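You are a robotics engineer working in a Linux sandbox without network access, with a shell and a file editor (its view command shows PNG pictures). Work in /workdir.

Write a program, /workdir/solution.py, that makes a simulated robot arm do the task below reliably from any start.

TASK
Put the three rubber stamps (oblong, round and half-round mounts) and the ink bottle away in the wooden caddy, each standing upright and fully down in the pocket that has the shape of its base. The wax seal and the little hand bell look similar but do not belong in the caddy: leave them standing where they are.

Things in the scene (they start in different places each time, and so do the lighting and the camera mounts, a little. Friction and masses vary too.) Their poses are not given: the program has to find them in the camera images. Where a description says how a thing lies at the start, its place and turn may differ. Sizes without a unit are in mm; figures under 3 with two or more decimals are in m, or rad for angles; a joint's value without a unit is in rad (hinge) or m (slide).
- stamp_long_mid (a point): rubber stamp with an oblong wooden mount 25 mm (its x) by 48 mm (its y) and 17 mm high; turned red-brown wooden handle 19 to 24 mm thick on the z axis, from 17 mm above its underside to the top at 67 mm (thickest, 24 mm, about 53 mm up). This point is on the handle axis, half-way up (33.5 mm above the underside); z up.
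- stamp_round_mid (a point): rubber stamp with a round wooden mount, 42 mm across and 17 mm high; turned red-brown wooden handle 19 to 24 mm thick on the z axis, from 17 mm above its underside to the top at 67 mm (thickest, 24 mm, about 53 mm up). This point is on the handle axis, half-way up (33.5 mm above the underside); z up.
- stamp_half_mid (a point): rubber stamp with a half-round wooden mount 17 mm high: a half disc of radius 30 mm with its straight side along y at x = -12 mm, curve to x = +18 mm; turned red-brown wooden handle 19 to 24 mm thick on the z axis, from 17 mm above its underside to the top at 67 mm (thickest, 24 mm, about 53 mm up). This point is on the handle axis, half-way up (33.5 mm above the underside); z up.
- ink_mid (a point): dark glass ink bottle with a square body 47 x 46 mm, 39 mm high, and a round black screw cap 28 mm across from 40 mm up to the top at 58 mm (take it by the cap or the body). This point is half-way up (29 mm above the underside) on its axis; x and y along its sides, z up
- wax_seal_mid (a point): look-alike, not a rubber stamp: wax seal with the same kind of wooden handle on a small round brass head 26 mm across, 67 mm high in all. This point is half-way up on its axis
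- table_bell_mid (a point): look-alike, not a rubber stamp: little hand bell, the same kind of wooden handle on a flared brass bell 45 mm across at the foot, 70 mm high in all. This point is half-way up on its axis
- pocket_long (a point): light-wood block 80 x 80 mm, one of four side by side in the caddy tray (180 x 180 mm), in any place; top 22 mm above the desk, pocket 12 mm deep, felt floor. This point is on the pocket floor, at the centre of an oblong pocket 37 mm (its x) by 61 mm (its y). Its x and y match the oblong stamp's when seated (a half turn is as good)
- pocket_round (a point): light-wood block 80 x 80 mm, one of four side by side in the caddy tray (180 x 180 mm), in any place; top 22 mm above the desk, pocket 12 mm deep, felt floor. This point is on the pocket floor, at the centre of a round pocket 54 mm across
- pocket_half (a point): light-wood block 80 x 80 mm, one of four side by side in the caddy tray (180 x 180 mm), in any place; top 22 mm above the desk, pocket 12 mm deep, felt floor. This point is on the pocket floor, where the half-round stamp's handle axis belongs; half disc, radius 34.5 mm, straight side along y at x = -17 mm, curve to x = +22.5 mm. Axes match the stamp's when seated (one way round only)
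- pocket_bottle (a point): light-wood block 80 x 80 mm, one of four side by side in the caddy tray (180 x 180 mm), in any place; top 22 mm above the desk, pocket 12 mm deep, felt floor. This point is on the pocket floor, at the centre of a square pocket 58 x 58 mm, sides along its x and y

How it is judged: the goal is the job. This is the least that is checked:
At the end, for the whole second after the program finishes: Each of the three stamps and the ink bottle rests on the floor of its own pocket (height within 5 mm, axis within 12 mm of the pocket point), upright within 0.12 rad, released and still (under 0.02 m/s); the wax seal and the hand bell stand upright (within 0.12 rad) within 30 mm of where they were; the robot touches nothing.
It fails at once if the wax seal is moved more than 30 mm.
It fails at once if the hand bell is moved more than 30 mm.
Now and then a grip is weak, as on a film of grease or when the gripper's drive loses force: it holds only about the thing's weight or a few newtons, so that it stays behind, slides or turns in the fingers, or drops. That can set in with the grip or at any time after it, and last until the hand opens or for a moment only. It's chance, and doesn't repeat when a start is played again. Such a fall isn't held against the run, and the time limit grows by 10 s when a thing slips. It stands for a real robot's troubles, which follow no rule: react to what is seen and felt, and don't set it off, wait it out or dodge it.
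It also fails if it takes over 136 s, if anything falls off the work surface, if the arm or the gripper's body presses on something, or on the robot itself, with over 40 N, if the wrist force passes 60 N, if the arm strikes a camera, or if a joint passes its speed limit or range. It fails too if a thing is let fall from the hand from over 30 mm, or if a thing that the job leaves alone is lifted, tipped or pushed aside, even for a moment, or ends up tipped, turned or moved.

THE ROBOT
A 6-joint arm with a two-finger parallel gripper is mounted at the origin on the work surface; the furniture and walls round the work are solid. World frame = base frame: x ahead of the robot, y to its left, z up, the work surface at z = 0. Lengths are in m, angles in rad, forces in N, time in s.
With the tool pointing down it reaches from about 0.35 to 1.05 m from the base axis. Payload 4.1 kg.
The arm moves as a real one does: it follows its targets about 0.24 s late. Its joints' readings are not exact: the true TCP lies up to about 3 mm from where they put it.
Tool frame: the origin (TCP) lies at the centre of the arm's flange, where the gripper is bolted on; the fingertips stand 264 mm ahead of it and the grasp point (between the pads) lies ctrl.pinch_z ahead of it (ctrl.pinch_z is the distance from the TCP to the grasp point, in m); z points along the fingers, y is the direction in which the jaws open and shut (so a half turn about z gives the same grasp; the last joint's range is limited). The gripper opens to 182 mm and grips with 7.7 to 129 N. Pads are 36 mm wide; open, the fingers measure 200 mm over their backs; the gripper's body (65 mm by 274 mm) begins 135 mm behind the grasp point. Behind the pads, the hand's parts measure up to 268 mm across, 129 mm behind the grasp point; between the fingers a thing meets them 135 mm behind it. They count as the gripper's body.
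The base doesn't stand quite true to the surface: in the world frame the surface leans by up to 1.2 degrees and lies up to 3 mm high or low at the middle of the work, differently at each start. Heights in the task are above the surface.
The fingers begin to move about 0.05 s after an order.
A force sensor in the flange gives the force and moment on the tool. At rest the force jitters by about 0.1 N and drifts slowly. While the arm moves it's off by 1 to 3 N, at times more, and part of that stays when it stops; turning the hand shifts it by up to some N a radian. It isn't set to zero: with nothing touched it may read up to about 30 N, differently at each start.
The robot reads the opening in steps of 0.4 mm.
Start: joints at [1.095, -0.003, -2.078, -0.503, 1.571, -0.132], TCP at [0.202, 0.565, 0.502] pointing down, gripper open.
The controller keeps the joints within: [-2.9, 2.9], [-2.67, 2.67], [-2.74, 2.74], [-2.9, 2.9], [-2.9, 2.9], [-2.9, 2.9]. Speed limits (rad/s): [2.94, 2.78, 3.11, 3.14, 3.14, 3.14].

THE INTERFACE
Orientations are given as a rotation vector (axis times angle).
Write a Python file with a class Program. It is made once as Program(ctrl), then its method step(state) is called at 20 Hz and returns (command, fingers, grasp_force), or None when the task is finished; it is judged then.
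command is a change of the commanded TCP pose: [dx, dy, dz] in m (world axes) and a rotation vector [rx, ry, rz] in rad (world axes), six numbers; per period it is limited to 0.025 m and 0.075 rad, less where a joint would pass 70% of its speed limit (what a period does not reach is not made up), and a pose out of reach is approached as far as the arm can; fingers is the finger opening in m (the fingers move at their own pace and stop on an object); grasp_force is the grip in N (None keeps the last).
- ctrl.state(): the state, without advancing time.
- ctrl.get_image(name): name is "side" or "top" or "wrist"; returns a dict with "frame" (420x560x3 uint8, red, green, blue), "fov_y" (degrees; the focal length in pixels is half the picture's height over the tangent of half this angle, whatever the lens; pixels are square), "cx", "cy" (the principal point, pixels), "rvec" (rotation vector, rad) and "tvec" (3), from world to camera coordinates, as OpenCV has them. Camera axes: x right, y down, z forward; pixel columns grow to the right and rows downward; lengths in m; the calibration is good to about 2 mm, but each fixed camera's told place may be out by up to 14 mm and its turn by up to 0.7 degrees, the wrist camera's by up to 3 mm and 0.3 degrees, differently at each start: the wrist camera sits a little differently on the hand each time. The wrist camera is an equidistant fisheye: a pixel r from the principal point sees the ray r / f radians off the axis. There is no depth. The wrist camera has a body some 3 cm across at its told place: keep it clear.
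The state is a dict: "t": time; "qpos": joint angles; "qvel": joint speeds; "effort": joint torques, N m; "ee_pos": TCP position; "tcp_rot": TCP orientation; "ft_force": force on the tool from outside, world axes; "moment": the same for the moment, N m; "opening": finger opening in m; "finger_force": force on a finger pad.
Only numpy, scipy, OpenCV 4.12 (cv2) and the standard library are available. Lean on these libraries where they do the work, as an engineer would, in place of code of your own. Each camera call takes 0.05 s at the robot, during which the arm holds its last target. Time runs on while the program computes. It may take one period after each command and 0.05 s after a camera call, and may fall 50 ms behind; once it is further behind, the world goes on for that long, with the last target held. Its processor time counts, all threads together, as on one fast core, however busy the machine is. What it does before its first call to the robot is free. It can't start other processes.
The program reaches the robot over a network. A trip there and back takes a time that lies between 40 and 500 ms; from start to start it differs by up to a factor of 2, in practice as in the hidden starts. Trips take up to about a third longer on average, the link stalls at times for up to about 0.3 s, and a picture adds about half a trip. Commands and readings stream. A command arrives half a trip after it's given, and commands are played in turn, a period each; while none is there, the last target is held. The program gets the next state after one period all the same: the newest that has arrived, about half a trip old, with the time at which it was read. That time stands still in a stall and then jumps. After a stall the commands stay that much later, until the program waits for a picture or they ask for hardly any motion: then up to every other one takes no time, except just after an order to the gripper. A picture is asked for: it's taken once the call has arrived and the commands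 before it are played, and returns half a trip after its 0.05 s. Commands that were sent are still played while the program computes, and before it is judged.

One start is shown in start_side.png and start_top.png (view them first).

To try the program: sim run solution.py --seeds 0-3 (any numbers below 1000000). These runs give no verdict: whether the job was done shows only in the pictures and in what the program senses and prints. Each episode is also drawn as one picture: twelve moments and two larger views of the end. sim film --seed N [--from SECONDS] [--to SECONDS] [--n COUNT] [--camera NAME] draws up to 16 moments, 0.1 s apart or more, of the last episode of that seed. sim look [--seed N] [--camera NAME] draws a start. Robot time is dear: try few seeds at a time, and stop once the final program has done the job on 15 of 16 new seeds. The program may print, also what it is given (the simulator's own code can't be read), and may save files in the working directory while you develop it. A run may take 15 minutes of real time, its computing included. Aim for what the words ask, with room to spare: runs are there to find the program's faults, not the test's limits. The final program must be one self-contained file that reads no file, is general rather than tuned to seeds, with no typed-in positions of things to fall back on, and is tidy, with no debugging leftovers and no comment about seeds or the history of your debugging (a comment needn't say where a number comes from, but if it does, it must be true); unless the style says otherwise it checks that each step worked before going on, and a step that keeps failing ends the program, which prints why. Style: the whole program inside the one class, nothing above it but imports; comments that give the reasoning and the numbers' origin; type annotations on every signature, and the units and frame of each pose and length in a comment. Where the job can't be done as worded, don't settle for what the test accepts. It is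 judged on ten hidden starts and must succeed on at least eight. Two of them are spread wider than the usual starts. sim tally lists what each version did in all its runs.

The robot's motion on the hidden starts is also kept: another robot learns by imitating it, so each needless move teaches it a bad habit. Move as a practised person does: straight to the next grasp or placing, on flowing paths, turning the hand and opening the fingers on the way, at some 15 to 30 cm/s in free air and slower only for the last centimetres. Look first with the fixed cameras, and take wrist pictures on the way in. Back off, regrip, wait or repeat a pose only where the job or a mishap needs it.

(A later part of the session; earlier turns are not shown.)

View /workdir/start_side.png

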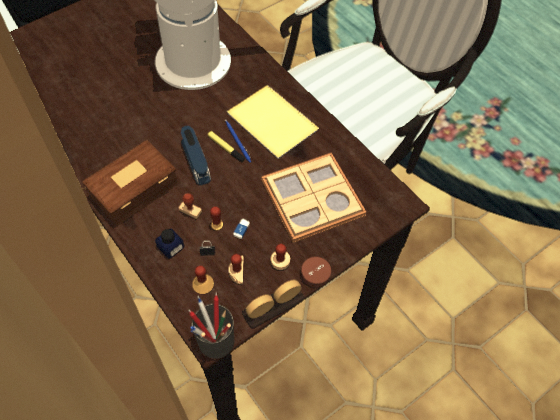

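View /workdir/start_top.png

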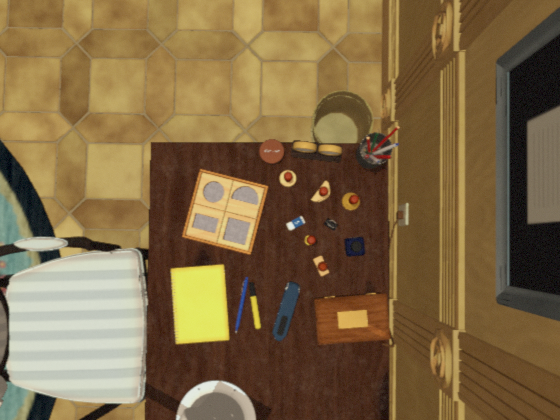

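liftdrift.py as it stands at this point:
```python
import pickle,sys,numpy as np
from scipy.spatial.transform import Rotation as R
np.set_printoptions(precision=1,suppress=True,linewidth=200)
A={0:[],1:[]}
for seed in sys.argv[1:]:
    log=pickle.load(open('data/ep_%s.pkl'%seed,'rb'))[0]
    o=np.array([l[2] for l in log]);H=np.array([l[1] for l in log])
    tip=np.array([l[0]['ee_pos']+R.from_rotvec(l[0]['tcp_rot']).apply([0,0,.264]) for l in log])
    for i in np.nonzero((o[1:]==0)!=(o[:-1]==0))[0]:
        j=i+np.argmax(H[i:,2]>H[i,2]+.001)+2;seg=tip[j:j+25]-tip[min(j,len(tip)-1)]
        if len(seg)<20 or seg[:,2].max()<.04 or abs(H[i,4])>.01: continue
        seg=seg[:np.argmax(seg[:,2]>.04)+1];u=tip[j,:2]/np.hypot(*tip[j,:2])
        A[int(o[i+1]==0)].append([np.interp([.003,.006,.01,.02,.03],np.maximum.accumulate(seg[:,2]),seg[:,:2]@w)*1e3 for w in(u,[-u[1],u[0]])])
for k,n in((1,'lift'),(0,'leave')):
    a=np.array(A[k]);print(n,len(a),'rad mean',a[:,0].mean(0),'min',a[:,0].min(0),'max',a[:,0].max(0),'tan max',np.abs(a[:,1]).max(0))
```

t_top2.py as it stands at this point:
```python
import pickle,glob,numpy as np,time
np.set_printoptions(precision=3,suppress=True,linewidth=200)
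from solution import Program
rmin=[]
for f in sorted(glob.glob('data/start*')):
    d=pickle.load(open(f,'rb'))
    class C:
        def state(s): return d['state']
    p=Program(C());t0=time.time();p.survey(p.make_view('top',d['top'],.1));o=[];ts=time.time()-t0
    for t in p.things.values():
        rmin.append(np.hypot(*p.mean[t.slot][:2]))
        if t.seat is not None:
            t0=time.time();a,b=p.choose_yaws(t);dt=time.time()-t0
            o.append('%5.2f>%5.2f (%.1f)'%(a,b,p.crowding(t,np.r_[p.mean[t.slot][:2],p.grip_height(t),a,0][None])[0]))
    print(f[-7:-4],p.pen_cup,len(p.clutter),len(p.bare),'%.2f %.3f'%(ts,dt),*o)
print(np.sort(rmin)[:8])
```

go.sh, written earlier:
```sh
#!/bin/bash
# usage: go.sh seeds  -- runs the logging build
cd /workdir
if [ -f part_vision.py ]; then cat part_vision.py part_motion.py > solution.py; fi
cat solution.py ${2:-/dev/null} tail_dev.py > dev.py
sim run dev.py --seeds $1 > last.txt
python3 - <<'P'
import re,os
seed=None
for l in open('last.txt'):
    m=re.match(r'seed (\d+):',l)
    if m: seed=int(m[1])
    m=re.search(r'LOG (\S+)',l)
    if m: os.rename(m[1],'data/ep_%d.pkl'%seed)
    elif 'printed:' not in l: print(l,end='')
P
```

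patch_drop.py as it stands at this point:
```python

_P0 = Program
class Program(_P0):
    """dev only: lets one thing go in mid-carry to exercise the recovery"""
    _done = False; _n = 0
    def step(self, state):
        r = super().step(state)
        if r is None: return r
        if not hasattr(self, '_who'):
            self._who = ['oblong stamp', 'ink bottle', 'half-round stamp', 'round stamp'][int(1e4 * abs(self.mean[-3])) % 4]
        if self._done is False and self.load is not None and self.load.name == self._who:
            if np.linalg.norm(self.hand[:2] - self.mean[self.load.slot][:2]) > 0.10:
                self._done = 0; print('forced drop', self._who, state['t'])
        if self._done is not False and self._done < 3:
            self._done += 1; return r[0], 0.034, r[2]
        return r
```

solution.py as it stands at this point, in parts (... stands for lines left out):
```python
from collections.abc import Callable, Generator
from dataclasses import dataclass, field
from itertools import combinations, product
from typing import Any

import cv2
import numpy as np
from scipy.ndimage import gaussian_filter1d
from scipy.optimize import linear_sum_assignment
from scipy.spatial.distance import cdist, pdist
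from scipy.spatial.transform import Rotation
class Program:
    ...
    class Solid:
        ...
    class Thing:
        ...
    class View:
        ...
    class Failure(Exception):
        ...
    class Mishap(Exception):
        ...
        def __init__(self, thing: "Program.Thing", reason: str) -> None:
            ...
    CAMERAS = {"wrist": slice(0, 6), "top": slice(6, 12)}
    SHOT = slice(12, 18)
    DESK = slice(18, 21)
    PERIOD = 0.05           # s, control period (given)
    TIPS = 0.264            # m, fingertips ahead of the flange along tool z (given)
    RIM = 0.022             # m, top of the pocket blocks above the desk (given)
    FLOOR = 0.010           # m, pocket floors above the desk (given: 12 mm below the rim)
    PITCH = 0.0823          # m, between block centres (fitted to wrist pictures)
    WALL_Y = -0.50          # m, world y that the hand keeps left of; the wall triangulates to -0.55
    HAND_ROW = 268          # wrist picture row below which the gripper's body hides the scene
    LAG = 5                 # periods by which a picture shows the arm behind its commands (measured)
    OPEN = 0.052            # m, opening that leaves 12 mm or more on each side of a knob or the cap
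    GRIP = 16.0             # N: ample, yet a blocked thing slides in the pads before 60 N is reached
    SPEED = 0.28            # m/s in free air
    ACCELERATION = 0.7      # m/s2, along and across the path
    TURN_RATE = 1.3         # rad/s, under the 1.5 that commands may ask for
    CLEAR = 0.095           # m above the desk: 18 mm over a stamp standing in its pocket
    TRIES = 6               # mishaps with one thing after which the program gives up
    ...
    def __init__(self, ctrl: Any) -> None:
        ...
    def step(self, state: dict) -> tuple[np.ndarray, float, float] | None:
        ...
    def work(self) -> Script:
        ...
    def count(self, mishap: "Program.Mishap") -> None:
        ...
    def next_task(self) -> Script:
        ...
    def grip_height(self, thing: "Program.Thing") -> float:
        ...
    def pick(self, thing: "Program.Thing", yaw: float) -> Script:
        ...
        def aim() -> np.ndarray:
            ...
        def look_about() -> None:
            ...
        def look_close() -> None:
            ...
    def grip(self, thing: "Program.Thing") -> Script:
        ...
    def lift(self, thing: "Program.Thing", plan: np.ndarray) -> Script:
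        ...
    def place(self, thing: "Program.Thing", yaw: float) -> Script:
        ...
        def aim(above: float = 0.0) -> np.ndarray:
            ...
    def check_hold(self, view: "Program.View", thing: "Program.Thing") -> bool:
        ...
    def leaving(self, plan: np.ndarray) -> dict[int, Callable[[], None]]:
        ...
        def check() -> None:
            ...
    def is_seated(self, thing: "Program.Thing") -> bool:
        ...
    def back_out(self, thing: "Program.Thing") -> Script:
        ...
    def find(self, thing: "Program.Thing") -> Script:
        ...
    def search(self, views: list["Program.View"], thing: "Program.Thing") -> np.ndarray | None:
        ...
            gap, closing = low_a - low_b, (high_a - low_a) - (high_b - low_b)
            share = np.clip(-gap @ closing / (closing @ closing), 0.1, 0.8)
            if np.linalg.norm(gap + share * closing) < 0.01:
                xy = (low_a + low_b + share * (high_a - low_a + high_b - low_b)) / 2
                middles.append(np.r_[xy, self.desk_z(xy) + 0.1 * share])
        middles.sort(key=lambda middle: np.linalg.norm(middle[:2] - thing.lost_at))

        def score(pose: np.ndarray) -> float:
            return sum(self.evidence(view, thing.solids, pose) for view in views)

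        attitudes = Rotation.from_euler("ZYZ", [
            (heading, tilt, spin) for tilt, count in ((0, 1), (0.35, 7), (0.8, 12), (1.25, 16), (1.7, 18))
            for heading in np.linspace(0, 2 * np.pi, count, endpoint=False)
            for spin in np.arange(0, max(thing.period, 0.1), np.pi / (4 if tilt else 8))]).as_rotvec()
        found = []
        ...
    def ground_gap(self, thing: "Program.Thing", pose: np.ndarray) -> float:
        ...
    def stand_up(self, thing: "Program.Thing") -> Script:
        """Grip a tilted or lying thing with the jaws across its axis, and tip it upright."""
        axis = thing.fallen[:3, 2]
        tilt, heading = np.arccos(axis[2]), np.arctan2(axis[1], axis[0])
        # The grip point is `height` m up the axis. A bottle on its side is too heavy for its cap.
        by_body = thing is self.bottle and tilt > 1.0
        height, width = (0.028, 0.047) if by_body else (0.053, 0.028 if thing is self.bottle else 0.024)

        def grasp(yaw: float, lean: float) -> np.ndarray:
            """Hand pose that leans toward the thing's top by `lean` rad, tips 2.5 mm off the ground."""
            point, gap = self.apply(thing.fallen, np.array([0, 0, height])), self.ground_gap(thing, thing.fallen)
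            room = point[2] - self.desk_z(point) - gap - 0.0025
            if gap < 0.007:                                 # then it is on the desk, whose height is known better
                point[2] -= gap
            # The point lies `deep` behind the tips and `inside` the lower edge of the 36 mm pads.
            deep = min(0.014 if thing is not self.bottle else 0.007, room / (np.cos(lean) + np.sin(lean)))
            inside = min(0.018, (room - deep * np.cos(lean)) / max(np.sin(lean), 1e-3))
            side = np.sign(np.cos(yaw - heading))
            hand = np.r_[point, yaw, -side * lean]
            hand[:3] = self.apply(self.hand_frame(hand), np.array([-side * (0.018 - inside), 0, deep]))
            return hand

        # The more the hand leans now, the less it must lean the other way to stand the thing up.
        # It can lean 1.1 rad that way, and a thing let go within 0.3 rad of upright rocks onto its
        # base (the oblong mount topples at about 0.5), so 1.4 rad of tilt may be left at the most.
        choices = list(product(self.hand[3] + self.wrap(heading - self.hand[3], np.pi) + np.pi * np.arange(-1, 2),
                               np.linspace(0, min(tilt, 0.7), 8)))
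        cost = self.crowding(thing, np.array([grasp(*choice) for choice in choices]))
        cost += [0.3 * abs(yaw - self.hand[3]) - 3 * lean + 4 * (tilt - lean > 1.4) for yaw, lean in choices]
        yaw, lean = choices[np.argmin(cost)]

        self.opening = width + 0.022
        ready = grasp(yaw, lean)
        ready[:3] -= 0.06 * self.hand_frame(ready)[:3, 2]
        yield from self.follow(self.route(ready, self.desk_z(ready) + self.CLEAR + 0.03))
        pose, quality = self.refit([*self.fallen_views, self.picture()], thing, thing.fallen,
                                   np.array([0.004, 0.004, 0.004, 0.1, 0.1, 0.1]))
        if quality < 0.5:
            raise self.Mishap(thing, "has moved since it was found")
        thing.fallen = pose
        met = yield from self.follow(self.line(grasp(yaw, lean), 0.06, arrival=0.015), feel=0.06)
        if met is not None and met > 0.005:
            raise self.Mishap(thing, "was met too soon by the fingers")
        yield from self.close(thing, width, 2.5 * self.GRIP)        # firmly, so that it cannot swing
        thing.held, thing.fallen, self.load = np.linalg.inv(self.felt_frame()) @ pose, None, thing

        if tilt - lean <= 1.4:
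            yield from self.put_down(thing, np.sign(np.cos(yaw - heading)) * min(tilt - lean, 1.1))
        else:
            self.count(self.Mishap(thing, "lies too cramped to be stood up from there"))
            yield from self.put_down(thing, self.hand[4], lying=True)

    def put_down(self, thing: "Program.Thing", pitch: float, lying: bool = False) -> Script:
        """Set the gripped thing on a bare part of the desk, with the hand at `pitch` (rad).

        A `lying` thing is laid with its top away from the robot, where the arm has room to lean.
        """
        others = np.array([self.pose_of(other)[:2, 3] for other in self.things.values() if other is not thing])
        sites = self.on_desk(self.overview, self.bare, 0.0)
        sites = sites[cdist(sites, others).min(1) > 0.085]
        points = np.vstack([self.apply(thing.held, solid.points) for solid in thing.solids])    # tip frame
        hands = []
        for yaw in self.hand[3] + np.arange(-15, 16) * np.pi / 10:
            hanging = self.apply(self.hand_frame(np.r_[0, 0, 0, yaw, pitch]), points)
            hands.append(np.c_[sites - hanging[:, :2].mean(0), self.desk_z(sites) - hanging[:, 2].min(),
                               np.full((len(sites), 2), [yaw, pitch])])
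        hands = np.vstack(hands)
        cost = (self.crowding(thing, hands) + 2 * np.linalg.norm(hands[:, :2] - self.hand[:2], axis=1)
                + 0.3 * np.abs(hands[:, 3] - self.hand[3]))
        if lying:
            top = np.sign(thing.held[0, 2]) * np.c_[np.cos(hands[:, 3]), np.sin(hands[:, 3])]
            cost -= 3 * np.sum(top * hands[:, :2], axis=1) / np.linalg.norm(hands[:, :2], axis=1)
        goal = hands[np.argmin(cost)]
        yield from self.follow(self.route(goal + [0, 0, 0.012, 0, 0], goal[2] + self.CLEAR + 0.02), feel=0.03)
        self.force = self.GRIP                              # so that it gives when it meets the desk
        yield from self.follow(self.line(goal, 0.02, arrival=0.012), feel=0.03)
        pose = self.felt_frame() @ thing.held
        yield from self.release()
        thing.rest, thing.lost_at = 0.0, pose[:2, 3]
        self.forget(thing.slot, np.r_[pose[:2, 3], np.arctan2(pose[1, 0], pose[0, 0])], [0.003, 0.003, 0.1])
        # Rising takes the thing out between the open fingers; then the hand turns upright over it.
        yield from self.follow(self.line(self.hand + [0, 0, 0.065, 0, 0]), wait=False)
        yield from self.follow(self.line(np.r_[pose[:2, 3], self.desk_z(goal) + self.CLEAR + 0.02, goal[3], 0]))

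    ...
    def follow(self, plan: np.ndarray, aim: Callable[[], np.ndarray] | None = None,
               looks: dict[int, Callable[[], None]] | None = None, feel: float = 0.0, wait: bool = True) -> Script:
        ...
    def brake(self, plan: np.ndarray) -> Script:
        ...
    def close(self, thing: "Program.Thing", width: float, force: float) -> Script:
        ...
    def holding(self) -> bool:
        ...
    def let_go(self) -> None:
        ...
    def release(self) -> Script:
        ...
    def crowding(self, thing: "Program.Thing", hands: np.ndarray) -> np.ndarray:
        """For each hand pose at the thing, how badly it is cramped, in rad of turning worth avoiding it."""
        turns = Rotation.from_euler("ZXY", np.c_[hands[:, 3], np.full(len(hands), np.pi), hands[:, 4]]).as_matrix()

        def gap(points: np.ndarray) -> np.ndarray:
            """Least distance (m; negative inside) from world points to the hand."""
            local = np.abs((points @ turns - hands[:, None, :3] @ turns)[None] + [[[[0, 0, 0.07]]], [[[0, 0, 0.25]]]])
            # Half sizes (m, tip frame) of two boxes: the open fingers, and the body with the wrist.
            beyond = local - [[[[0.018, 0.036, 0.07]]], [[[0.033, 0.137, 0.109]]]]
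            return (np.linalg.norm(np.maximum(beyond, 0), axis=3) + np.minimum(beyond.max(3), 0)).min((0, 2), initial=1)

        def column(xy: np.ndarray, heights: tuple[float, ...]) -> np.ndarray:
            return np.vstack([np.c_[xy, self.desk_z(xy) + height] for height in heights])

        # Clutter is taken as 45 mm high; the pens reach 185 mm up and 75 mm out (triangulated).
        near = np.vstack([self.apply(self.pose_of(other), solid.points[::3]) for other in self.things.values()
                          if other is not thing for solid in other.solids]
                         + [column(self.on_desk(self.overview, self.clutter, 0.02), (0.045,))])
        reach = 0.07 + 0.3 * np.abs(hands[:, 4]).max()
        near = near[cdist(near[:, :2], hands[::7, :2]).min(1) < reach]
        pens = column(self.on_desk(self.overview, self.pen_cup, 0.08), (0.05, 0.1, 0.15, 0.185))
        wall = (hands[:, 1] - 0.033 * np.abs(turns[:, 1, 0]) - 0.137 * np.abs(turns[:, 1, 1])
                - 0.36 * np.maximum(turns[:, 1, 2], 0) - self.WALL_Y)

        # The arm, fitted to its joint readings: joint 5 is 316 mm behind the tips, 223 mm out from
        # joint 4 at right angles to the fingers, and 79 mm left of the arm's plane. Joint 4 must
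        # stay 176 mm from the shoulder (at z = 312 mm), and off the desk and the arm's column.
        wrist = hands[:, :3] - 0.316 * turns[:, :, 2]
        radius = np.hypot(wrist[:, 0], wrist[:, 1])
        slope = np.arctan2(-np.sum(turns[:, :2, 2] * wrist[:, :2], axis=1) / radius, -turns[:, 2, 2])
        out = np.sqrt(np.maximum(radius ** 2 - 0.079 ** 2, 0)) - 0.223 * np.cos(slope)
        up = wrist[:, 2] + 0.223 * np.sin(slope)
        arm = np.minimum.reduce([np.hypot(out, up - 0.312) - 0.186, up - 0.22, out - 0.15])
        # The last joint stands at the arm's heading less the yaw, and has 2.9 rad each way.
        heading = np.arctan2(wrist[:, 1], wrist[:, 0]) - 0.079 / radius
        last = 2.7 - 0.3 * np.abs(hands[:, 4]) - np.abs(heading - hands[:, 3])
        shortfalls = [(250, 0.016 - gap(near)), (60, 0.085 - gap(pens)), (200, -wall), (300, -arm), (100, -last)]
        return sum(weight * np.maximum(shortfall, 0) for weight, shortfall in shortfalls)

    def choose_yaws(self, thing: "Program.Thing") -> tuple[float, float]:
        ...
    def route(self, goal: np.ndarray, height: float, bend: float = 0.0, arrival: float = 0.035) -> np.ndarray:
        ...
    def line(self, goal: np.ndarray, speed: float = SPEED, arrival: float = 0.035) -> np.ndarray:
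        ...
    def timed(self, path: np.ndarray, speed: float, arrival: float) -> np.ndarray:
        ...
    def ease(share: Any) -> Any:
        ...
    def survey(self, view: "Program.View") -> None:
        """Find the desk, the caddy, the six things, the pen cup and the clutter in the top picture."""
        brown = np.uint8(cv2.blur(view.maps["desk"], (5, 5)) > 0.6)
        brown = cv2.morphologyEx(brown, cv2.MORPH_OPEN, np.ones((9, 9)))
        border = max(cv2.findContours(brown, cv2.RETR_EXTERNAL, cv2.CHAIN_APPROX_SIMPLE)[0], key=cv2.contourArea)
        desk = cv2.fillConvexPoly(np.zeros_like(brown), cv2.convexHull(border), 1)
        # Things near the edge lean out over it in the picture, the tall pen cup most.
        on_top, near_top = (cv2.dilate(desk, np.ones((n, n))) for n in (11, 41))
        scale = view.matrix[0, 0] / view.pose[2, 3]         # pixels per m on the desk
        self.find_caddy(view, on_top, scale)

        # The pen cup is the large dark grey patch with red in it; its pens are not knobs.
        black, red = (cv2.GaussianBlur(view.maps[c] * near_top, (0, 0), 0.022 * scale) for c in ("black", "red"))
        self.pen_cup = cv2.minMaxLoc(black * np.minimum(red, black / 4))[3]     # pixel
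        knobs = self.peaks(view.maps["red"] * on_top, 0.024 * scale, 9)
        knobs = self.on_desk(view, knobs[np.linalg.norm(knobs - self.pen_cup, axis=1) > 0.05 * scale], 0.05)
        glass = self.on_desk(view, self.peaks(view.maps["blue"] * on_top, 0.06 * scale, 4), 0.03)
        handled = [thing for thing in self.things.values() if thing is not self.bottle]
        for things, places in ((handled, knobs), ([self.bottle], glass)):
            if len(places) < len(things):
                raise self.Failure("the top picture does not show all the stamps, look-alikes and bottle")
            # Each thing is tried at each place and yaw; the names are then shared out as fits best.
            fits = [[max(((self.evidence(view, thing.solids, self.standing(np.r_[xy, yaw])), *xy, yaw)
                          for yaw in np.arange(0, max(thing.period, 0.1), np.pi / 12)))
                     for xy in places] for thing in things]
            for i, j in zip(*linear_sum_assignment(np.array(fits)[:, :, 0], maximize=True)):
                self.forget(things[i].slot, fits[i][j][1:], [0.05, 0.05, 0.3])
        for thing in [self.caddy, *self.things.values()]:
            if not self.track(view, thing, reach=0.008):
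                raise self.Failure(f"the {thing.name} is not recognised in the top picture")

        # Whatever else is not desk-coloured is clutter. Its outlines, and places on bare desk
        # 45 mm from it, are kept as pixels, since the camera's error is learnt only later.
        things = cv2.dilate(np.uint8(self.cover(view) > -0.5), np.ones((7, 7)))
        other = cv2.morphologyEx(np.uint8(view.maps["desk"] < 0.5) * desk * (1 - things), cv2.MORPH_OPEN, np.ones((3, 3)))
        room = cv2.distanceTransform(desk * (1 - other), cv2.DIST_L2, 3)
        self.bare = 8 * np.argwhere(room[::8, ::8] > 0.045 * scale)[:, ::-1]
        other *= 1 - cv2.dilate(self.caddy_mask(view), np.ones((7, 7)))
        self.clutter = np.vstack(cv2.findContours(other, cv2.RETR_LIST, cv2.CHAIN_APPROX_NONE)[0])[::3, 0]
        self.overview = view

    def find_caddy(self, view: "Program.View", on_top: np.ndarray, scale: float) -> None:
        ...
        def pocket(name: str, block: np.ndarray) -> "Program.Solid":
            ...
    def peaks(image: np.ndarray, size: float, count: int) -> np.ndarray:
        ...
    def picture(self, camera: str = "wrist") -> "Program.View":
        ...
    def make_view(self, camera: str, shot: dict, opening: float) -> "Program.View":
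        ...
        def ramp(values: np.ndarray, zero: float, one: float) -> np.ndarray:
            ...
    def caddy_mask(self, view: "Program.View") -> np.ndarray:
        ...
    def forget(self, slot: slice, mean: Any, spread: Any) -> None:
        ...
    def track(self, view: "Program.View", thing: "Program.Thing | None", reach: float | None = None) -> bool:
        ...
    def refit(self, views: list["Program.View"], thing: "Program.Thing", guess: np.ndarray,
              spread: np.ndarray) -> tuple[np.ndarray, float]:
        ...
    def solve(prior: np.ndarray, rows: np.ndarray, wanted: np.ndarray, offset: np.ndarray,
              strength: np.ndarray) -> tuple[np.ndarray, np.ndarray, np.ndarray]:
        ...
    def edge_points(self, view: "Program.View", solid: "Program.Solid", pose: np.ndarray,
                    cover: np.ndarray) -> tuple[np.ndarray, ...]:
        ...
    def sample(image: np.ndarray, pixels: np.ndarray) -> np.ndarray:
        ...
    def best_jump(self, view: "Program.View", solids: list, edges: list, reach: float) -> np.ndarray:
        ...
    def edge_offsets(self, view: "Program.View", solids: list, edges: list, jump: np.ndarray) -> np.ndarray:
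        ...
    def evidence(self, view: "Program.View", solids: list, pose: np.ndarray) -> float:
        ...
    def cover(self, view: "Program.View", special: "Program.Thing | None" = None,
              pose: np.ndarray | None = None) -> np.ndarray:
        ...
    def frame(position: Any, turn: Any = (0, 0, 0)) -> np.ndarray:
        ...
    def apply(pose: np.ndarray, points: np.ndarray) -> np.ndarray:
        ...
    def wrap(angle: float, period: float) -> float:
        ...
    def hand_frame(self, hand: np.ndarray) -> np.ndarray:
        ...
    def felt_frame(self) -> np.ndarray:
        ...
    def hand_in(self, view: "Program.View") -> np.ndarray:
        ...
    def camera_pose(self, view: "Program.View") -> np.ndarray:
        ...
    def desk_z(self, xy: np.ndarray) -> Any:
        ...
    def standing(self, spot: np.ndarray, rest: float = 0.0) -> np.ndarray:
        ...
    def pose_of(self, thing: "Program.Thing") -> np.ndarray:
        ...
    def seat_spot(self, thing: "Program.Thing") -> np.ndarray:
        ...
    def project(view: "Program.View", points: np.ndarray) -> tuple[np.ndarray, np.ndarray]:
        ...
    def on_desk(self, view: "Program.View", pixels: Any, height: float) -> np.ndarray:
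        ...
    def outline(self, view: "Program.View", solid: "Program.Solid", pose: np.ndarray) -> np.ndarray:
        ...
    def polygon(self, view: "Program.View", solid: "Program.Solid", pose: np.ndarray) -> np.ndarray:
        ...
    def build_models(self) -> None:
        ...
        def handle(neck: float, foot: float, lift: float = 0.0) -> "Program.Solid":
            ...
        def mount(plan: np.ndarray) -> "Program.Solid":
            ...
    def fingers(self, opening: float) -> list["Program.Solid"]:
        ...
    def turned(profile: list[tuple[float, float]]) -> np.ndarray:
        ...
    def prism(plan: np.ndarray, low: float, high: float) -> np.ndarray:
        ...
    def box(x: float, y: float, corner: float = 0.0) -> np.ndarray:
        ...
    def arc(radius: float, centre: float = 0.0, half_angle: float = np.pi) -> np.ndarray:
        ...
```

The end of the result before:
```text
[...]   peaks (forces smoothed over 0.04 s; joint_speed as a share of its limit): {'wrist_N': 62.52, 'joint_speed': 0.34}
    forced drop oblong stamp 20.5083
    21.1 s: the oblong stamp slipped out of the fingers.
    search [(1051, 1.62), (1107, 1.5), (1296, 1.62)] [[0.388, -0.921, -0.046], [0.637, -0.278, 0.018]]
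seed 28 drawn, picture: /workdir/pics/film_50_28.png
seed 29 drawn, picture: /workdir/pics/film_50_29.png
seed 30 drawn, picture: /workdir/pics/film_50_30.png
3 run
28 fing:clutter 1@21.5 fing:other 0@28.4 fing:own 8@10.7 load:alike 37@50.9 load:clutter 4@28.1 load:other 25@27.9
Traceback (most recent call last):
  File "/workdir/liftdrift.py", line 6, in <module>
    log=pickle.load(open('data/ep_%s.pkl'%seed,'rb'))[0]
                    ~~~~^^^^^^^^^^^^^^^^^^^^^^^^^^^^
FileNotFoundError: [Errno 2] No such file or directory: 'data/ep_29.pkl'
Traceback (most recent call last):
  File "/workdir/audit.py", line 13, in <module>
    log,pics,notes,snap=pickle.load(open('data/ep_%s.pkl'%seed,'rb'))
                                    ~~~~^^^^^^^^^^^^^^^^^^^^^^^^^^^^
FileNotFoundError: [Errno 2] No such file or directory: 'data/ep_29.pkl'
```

```bash
cd /workdir && sim film --seed 30 --from 24.5 --to 27.5 --n 8 --camera wrist; sim film --seed 29 --from 12 --to 37.1 --n 16 --camera wrist; python3 liftdrift.py 28
```

View /workdir/pics/film_50_30.png

View /workdir/pics/film_50_29.png

```text
picture: /workdir/pics/part_1_30.png
picture: /workdir/pics/part_2_29.png
lift 5 rad mean [-4.5 -4.6 -4.1 -2.6 -1.3] min [-5.  -5.1 -4.6 -3.3 -1.9] max [-3.9 -3.6 -3.  -1.3  0. ] tan max [0.7 0.7 0.7 0.5 0.7]
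leave 5 rad mean [-3.8 -3.4 -2.6 -0.7  1.1] min [-4.6 -4.1 -4.2 -4.8 -5.4] max [-2.8 -2.3 -0.5  4.2  9.4] tan max [ 1.3  1.2  2.8  7.1 13.5]
```

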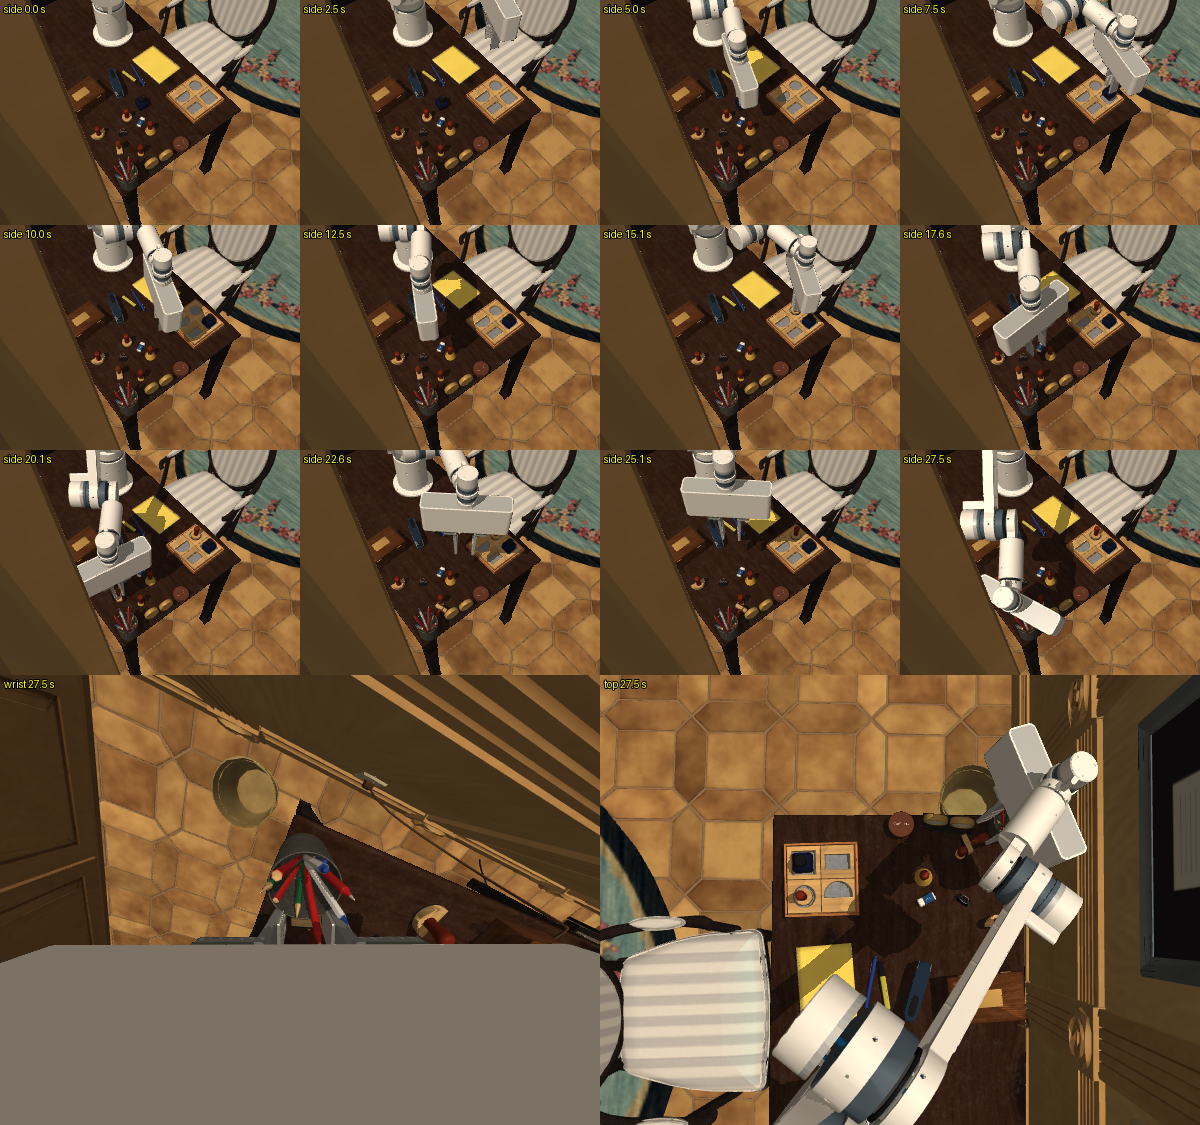

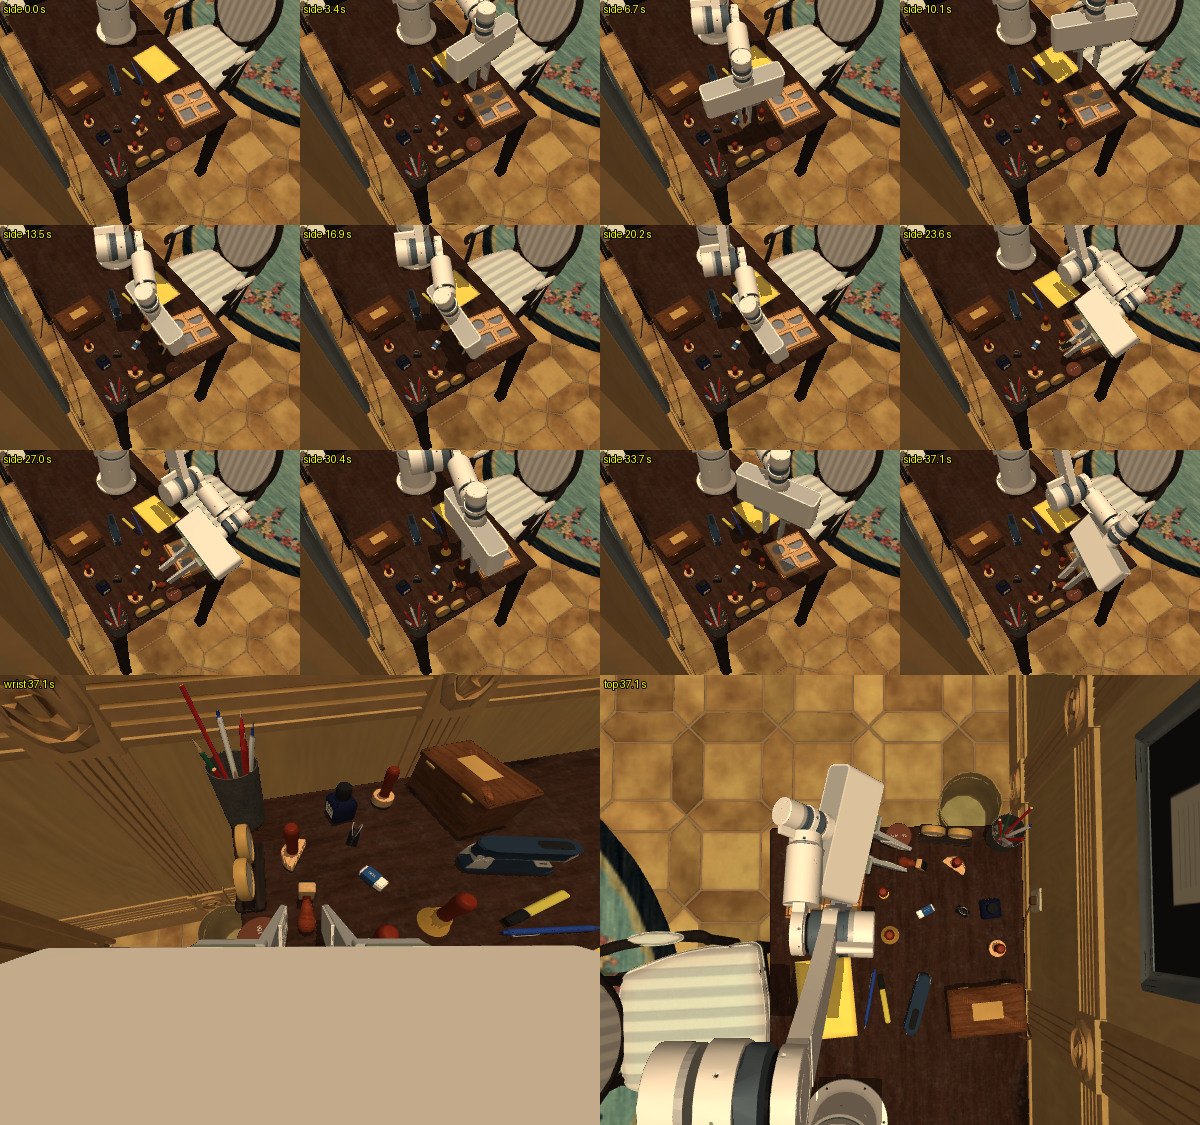

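```bash
cd /workdir && export OMP_NUM_THREADS=1 OPENBLAS_NUM_THREADS=1; sim film --seed 29 --from 22.5 --to 27 --n 16 --camera wrist; cat > t_clut.py <<'E'
import pickle,numpy as np,cv2,sys
from solution import Program
T=[]
for seed in (6,9,10,13,24,25,26,27,28):
    log,pics,*_=pickle.load(open('data/ep_%s.pkl'%seed,'rb'))
    class C:
        def state(s): return log[0][0]
    p=Program(C());p.survey(p.make_view('top',pics[1][2],.18));im=cv2.resize(pics[1][2]['frame'],None,fx=2,fy=2)
    for c in p.clutter: cv2.circle(im,tuple(int(2*a) for a in c),1,(0,255,0),-1)
    for c in p.bare: cv2.circle(im,tuple(int(2*a) for a in c),2,(0,255,255),-1)
    T.append(im[220:740,260:840])
cv2.imwrite('o.png',np.vstack([np.hstack(T[i:i+3]) for i in(0,3,6)])[...,::-1])
E
python3 t_clut.py
```

View /workdir/o.png

View /workdir/pics/part_3_29.png

```text
picture: /workdir/pics/part_3_29.png
```

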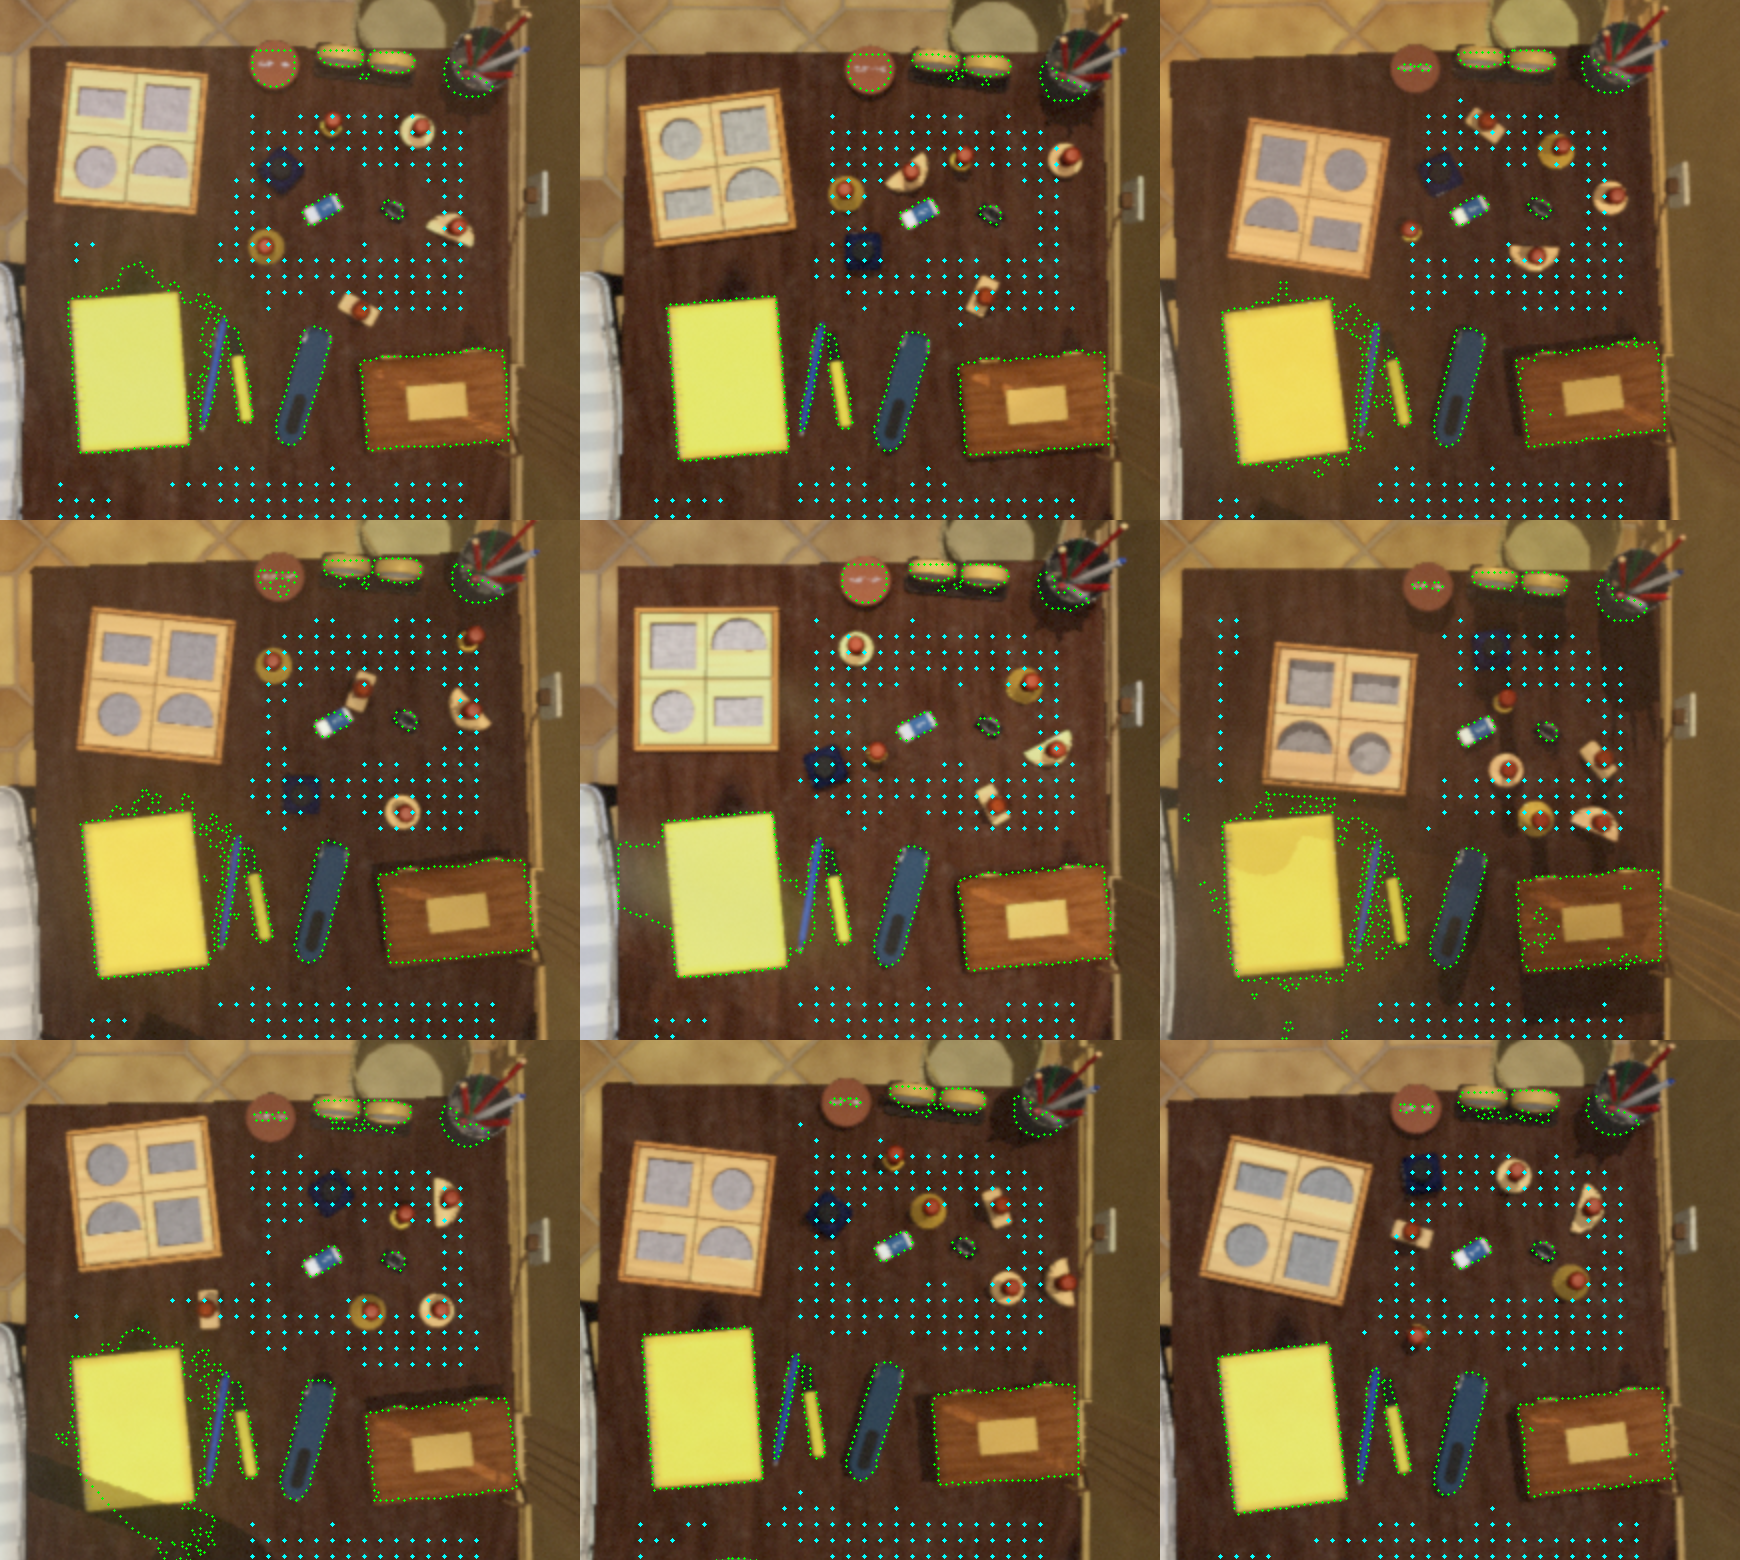

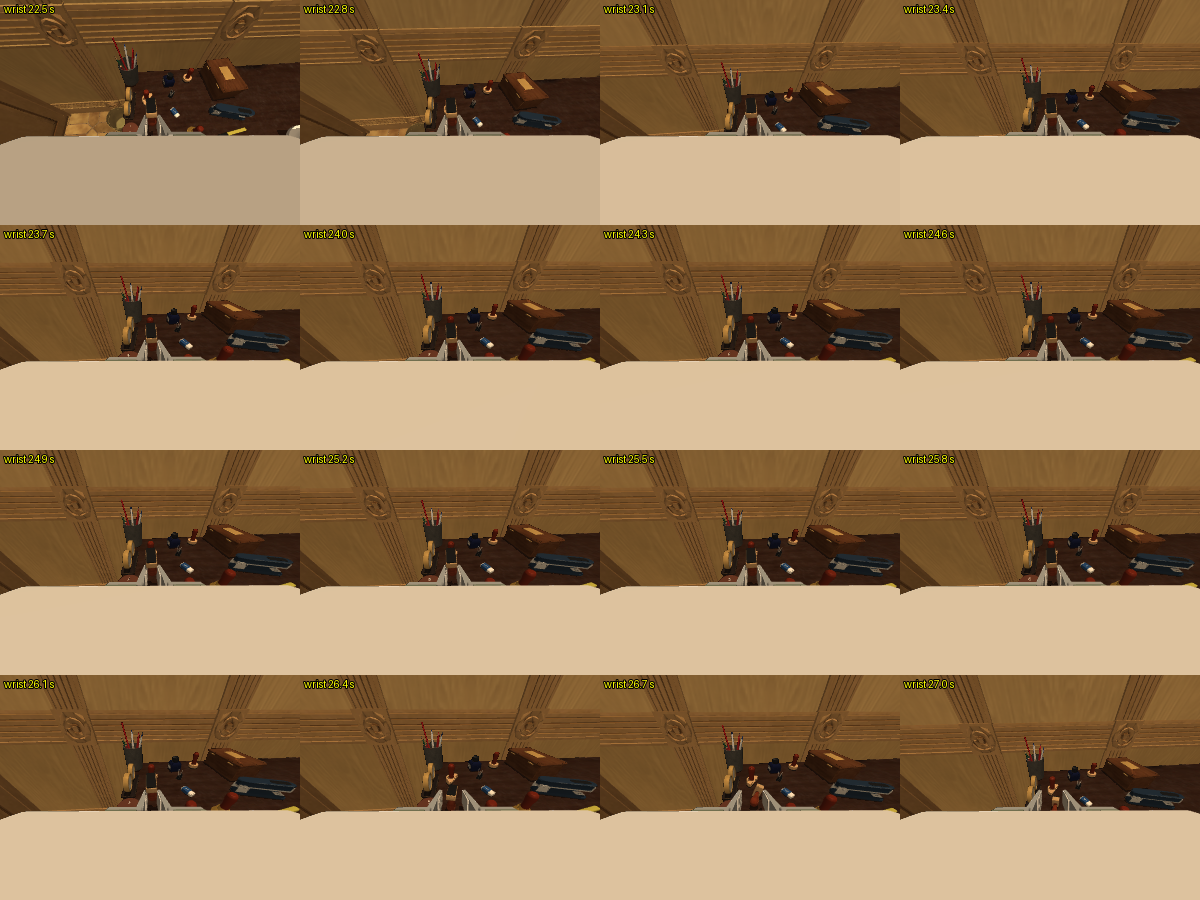

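```bash
cd /workdir && export OMP_NUM_THREADS=1 OPENBLAS_NUM_THREADS=1; python3 - <<'E'
s=open('solution.py').read()
def rep(a,b):
    global s
    assert s.count(a)==1,(s.count(a),a)
    s=s.replace(a,b)
rep('''        other = cv2.morphologyEx(np.uint8(view.maps["desk"] < 0.5) * desk * (1 - things), cv2.MORPH_OPEN, np.ones((3, 3)))
''','''        other = np.uint8((view.maps["desk"] < 0.5) | (view.maps["red"] > 0.5)) * desk * (1 - things)
        other = cv2.morphologyEx(other, cv2.MORPH_OPEN, np.ones((3, 3)))
''')
rep("self.on_desk(self.overview, self.clutter, 0.02), (0.045,))","self.on_desk(self.overview, self.clutter, 0.02), (0.02, 0.05))")
rep("Clutter is taken as 45 mm high","Clutter is taken as 50 mm high")
rep('''        def score(pose: np.ndarray) -> float:
            return sum(self.evidence(view, thing.solids, pose) for view in views)
''','''        # The caddy is wooden too, so there that colour counts neither for a mount nor against it.
        fair = [replace(view, maps=view.maps | {"wood": np.where(self.caddy_mask(view), 0.4, view.maps["wood"])})
                for view in views]

        def score(pose: np.ndarray) -> float:
            return sum(self.evidence(view, thing.solids, pose) for view in fair)
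''')
rep("from dataclasses import dataclass, field","from dataclasses import dataclass, field, replace")
rep('''        cost = self.crowding(thing, np.array([grasp(*choice) for choice in choices]))
''','''        cost = sum(4 * self.crowding(thing, np.array([grasp(*choice, back) for choice in choices]))
                   for back in (0.0, 0.06))
''')
rep('''        def grasp(yaw: float, lean: float) -> np.ndarray:
            """Hand pose that leans toward the thing's top by `lean` rad, tips 2.5 mm off the ground."""''',
'''        def grasp(yaw: float, lean: float, back: float = 0.0) -> np.ndarray:
            """Hand pose leaning `lean` rad toward the thing's top, tips 2.5 mm up, drawn `back` m."""''')
rep("np.array([-side * (0.018 - inside), 0, deep]))","np.array([-side * (0.018 - inside), 0, deep - back]))")
rep('''        ready = grasp(yaw, lean)
        ready[:3] -= 0.06 * self.hand_frame(ready)[:3, 2]
''','''        ready = grasp(yaw, lean, 0.06)
''')
rep("cost = (self.crowding(thing, hands) + 2 * np.linalg","cost = (4 * self.crowding(thing, hands) + 2 * np.linalg")
open('solution.py','w').write(s)
t=open('tail_dev.py').read()
t=t.replace("        if r is None:\n","        hard = np.linalg.norm(state['ft_force'] - self._log[max(len(self._log) - 8, 0)][0]['ft_force']) > 35\n        if hard: print('HARD CONTACT'); r = None\n        if r is None:\n")
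open('tail_dev.py','w').write(t)
E
python3 t_clut.py; python3 t_top2.py | tail -26; ./go.sh 29-30 patch_drop.py; ./go.sh 25 patch_drop.py
```

```text
000 (371, 153) 509 244 0.20 0.002  0.97> 0.69 (1.0) -0.26>-0.26 (0.6)  1.23> 2.13 (0.0)  1.23> 0.91 (0.0)
001 (359, 139) 479 262 0.19 0.002  1.23> 0.50 (0.0)  1.23> 1.23 (0.0)  1.23>-0.49 (0.0)  0.53> 0.87 (0.0)
002 (361, 143) 469 262 0.18 0.003  0.79> 0.95 (0.0)  1.23> 1.23 (0.0)  0.53> 2.51 (0.0) -0.26>-0.71 (2.7)
003 (365, 143) 513 266 0.19 0.003  1.14>-0.40 (0.5)  1.23> 1.23 (0.0)  1.23>-0.44 (0.0)  1.23> 1.08 (0.0)
004 (360, 154) 465 235 0.18 0.003  0.70> 2.04 (0.0)  1.23> 1.23 (0.0)  1.23>-0.18 (0.0)  1.23> 0.76 (0.0)
005 (362, 148) 455 260 0.19 0.002  1.23> 2.71 (0.0)  0.88> 0.88 (2.2)  0.79> 2.48 (0.0)  0.97> 1.22 (0.0)
006 (364, 145) 499 268 0.19 0.003  1.58> 2.01 (0.0)  2.10> 2.10 (2.3)  0.88> 1.19 (0.0)  1.23> 1.90 (0.0)
007 (355, 139) 481 280 0.19 0.002  0.62> 0.54 (0.0)  1.58> 1.58 (0.0)  0.44> 2.60 (0.0)  2.10> 2.50 (0.2)
008 (360, 149) 448 256 0.21 0.002  0.70>-0.79 (0.0)  1.23> 1.23 (0.0)  1.23> 0.55 (0.0)  1.40> 1.11 (0.0)
009 (371, 147) 461 265 0.18 0.003  1.23> 0.26 (0.0)  0.70> 0.70 (2.1) -0.08> 2.51 (1.1)  1.23> 1.34 (0.0)
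010 (352, 145) 526 240 0.19 0.003  1.23> 1.74 (0.0)  0.70> 0.70 (0.0)  1.23>-2.03 (0.5)  1.05> 0.45 (0.0)
011 (367, 156) 472 238 0.19 0.002  1.23>-0.09 (0.0)  1.14> 1.14 (0.0)  0.70> 0.30 (2.6)  1.23> 0.47 (0.0)
012 (362, 151) 470 255 0.19 0.002 -0.34>-0.36 (2.2)  1.23> 1.23 (0.0)  0.79> 2.47 (0.0)  1.23> 1.36 (0.0)
013 (367, 137) 524 251 0.20 0.003  2.19> 0.89 (0.8)  1.23> 1.23 (0.0)  0.70>-1.72 (0.0)  1.23> 1.17 (0.0)
014 (364, 151) 481 262 0.19 0.003  1.23> 2.56 (0.0)  1.23> 1.23 (0.0)  1.49>-1.00 (0.0)  0.70> 0.01 (0.0)
015 (369, 145) 424 222 0.20 0.003  1.75>-0.13 (0.0)  1.49> 1.49 (0.1)  0.70>-2.43 (0.0)  1.23> 1.31 (0.0)
016 (367, 144) 467 266 0.19 0.002  1.23> 0.46 (0.0)  1.58> 1.58 (0.0) -0.17> 1.02 (2.7)  0.79> 0.22 (0.0)
017 (366, 140) 664 254 0.19 0.003  0.97> 0.60 (0.0)  1.84> 1.84 (0.0)  1.23> 2.15 (0.0)  1.23> 0.73 (0.0)
018 (366, 150) 481 262 0.17 0.003  1.23> 0.61 (0.0)  0.70> 0.70 (0.0)  2.10> 1.40 (4.0)  1.75> 2.25 (0.0)
019 (359, 148) 504 224 0.19 0.002 -0.17>-0.80 (3.3)  1.23> 1.23 (0.0)  1.14> 2.23 (0.0)  1.23> 1.52 (0.0)
020 (356, 144) 605 271 0.19 0.002  1.23>-0.18 (0.0)  2.10> 2.10 (0.3)  0.88> 2.53 (0.0)  1.23> 1.38 (0.0)
021 (361, 157) 545 232 0.19 0.002  1.23> 1.48 (0.0)  1.23> 1.23 (0.0)  1.23>-2.25 (0.0)  1.14> 1.66 (0.0)
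022 (365, 158) 445 236 0.18 0.003  1.58> 2.05 (0.0)  0.62> 0.62 (4.3)  1.14> 2.57 (0.0)  1.23> 0.88 (0.0)
023 (356, 151) 511 256 0.19 0.002  1.23> 2.38 (0.0)  1.23> 1.23 (0.0)  1.23>-1.71 (0.0)  0.01>-0.41 (1.9)
[0.415 0.416 0.421 0.428 0.439 0.44  0.44  0.444]
seed 29: stopped at 25.92 s: the arm or the gripper's body pressed on something with over 40 N (25.92 s, 2.27 s of it while the program computed)
  peaks (forces smoothed over 0.04 s; joint_speed as a share of its limit): {'wrist_N': 47.73, 'joint_speed': 0.44}
    forced drop oblong stamp 6.7583
    7.4 s: the oblong stamp slipped out of the fingers.
    search [(734, 2.01), (1167, 1.87), (1527, 1.87), (1634, 1.86), (1646, 1.86), (1659, 1.86)] [[-0.103, 0.953, -0.286], [0.585, -0.119, 0.028]]
seed 30: ran (86.27 s, 7.83 s of it while the program computed)
  peaks (forces smoothed over 0.04 s; joint_speed as a share of its limit): {'wrist_N': 20.29, 'joint_speed': 0.41}
    forced drop oblong stamp 20.5917
    21.1 s: the oblong stamp slipped out of the fingers.
    search [(314, 1.85)] [[0.679, -0.679, -0.279], [0.608, -0.299, 0.032]]
    29.4 s: the oblong stamp lies too cramped to be stood up from there.
    search [(956, 1.86), (975, 1.87), (985, 1.87)] [[0.858, -0.422, -0.294], [0.5, -0.316, 0.034]]
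    43.6 s: the oblong stamp lies too cramped to be stood up from there.
    search [(964, 1.86), (965, 1.86), (980, 1.86)] [[0.876, -0.389, -0.284], [0.499, -0.317, 0.033]]
    57.5 s: the oblong stamp lies too cramped to be stood up from there.
    search [(801, 1.79), (1038, 1.84), (1039, 1.86), (1040, 1.86)] [[0.88, -0.379, -0.285], [0.499, -0.318, 0.031]]
    70.9 s: the oblong stamp lies too cramped to be stood up from there.
    search [(569, 1.88), (1044, 1.87), (1087, 1.85)] [[0.889, -0.364, -0.277], [0.499, -0.32, 0.028]]
    Stopped: the oblong stamp lies too cramped to be stood up from there, after 6 tries.
    holds [(-2.5, 0.02, 0.76), (0.5, 0.0, 1.0)]
seed 29 drawn, picture: /workdir/pics/film_52_29.png
seed 30 drawn, picture: /workdir/pics/film_52_30.png
2 run
seed 25: stopped at 38.95 s: the force at the wrist passed 60 N (38.95 s, 1.32 s of it while the program computed)
  peaks (forces smoothed over 0.04 s; joint_speed as a share of its limit): {'wrist_N': 62.93, 'joint_speed': 0.32}
    6.5 s: the ink bottle slipped out of the fingers.
    forced drop half-round stamp 29.375
    30.0 s: the half-round stamp slipped out of the fingers.
    search [(2461, 1.68), (2510, 1.68), (2535, 1.68), (2565, 1.68), (2566, 1.69), (2857, 1.69), (2859, 1.68), (2877, 1.69)] [[0.592, 0.797, -0.119], [0.451, -0.302, 0.025]]
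    HARD CONTACT
    holds [(-1.6, 0.0, 1.0), (1.0, 0.0, 1.0), (2.5, 0.0, 0.91)]
seed 25 drawn, picture: /workdir/pics/film_53_25.png
1 run
```

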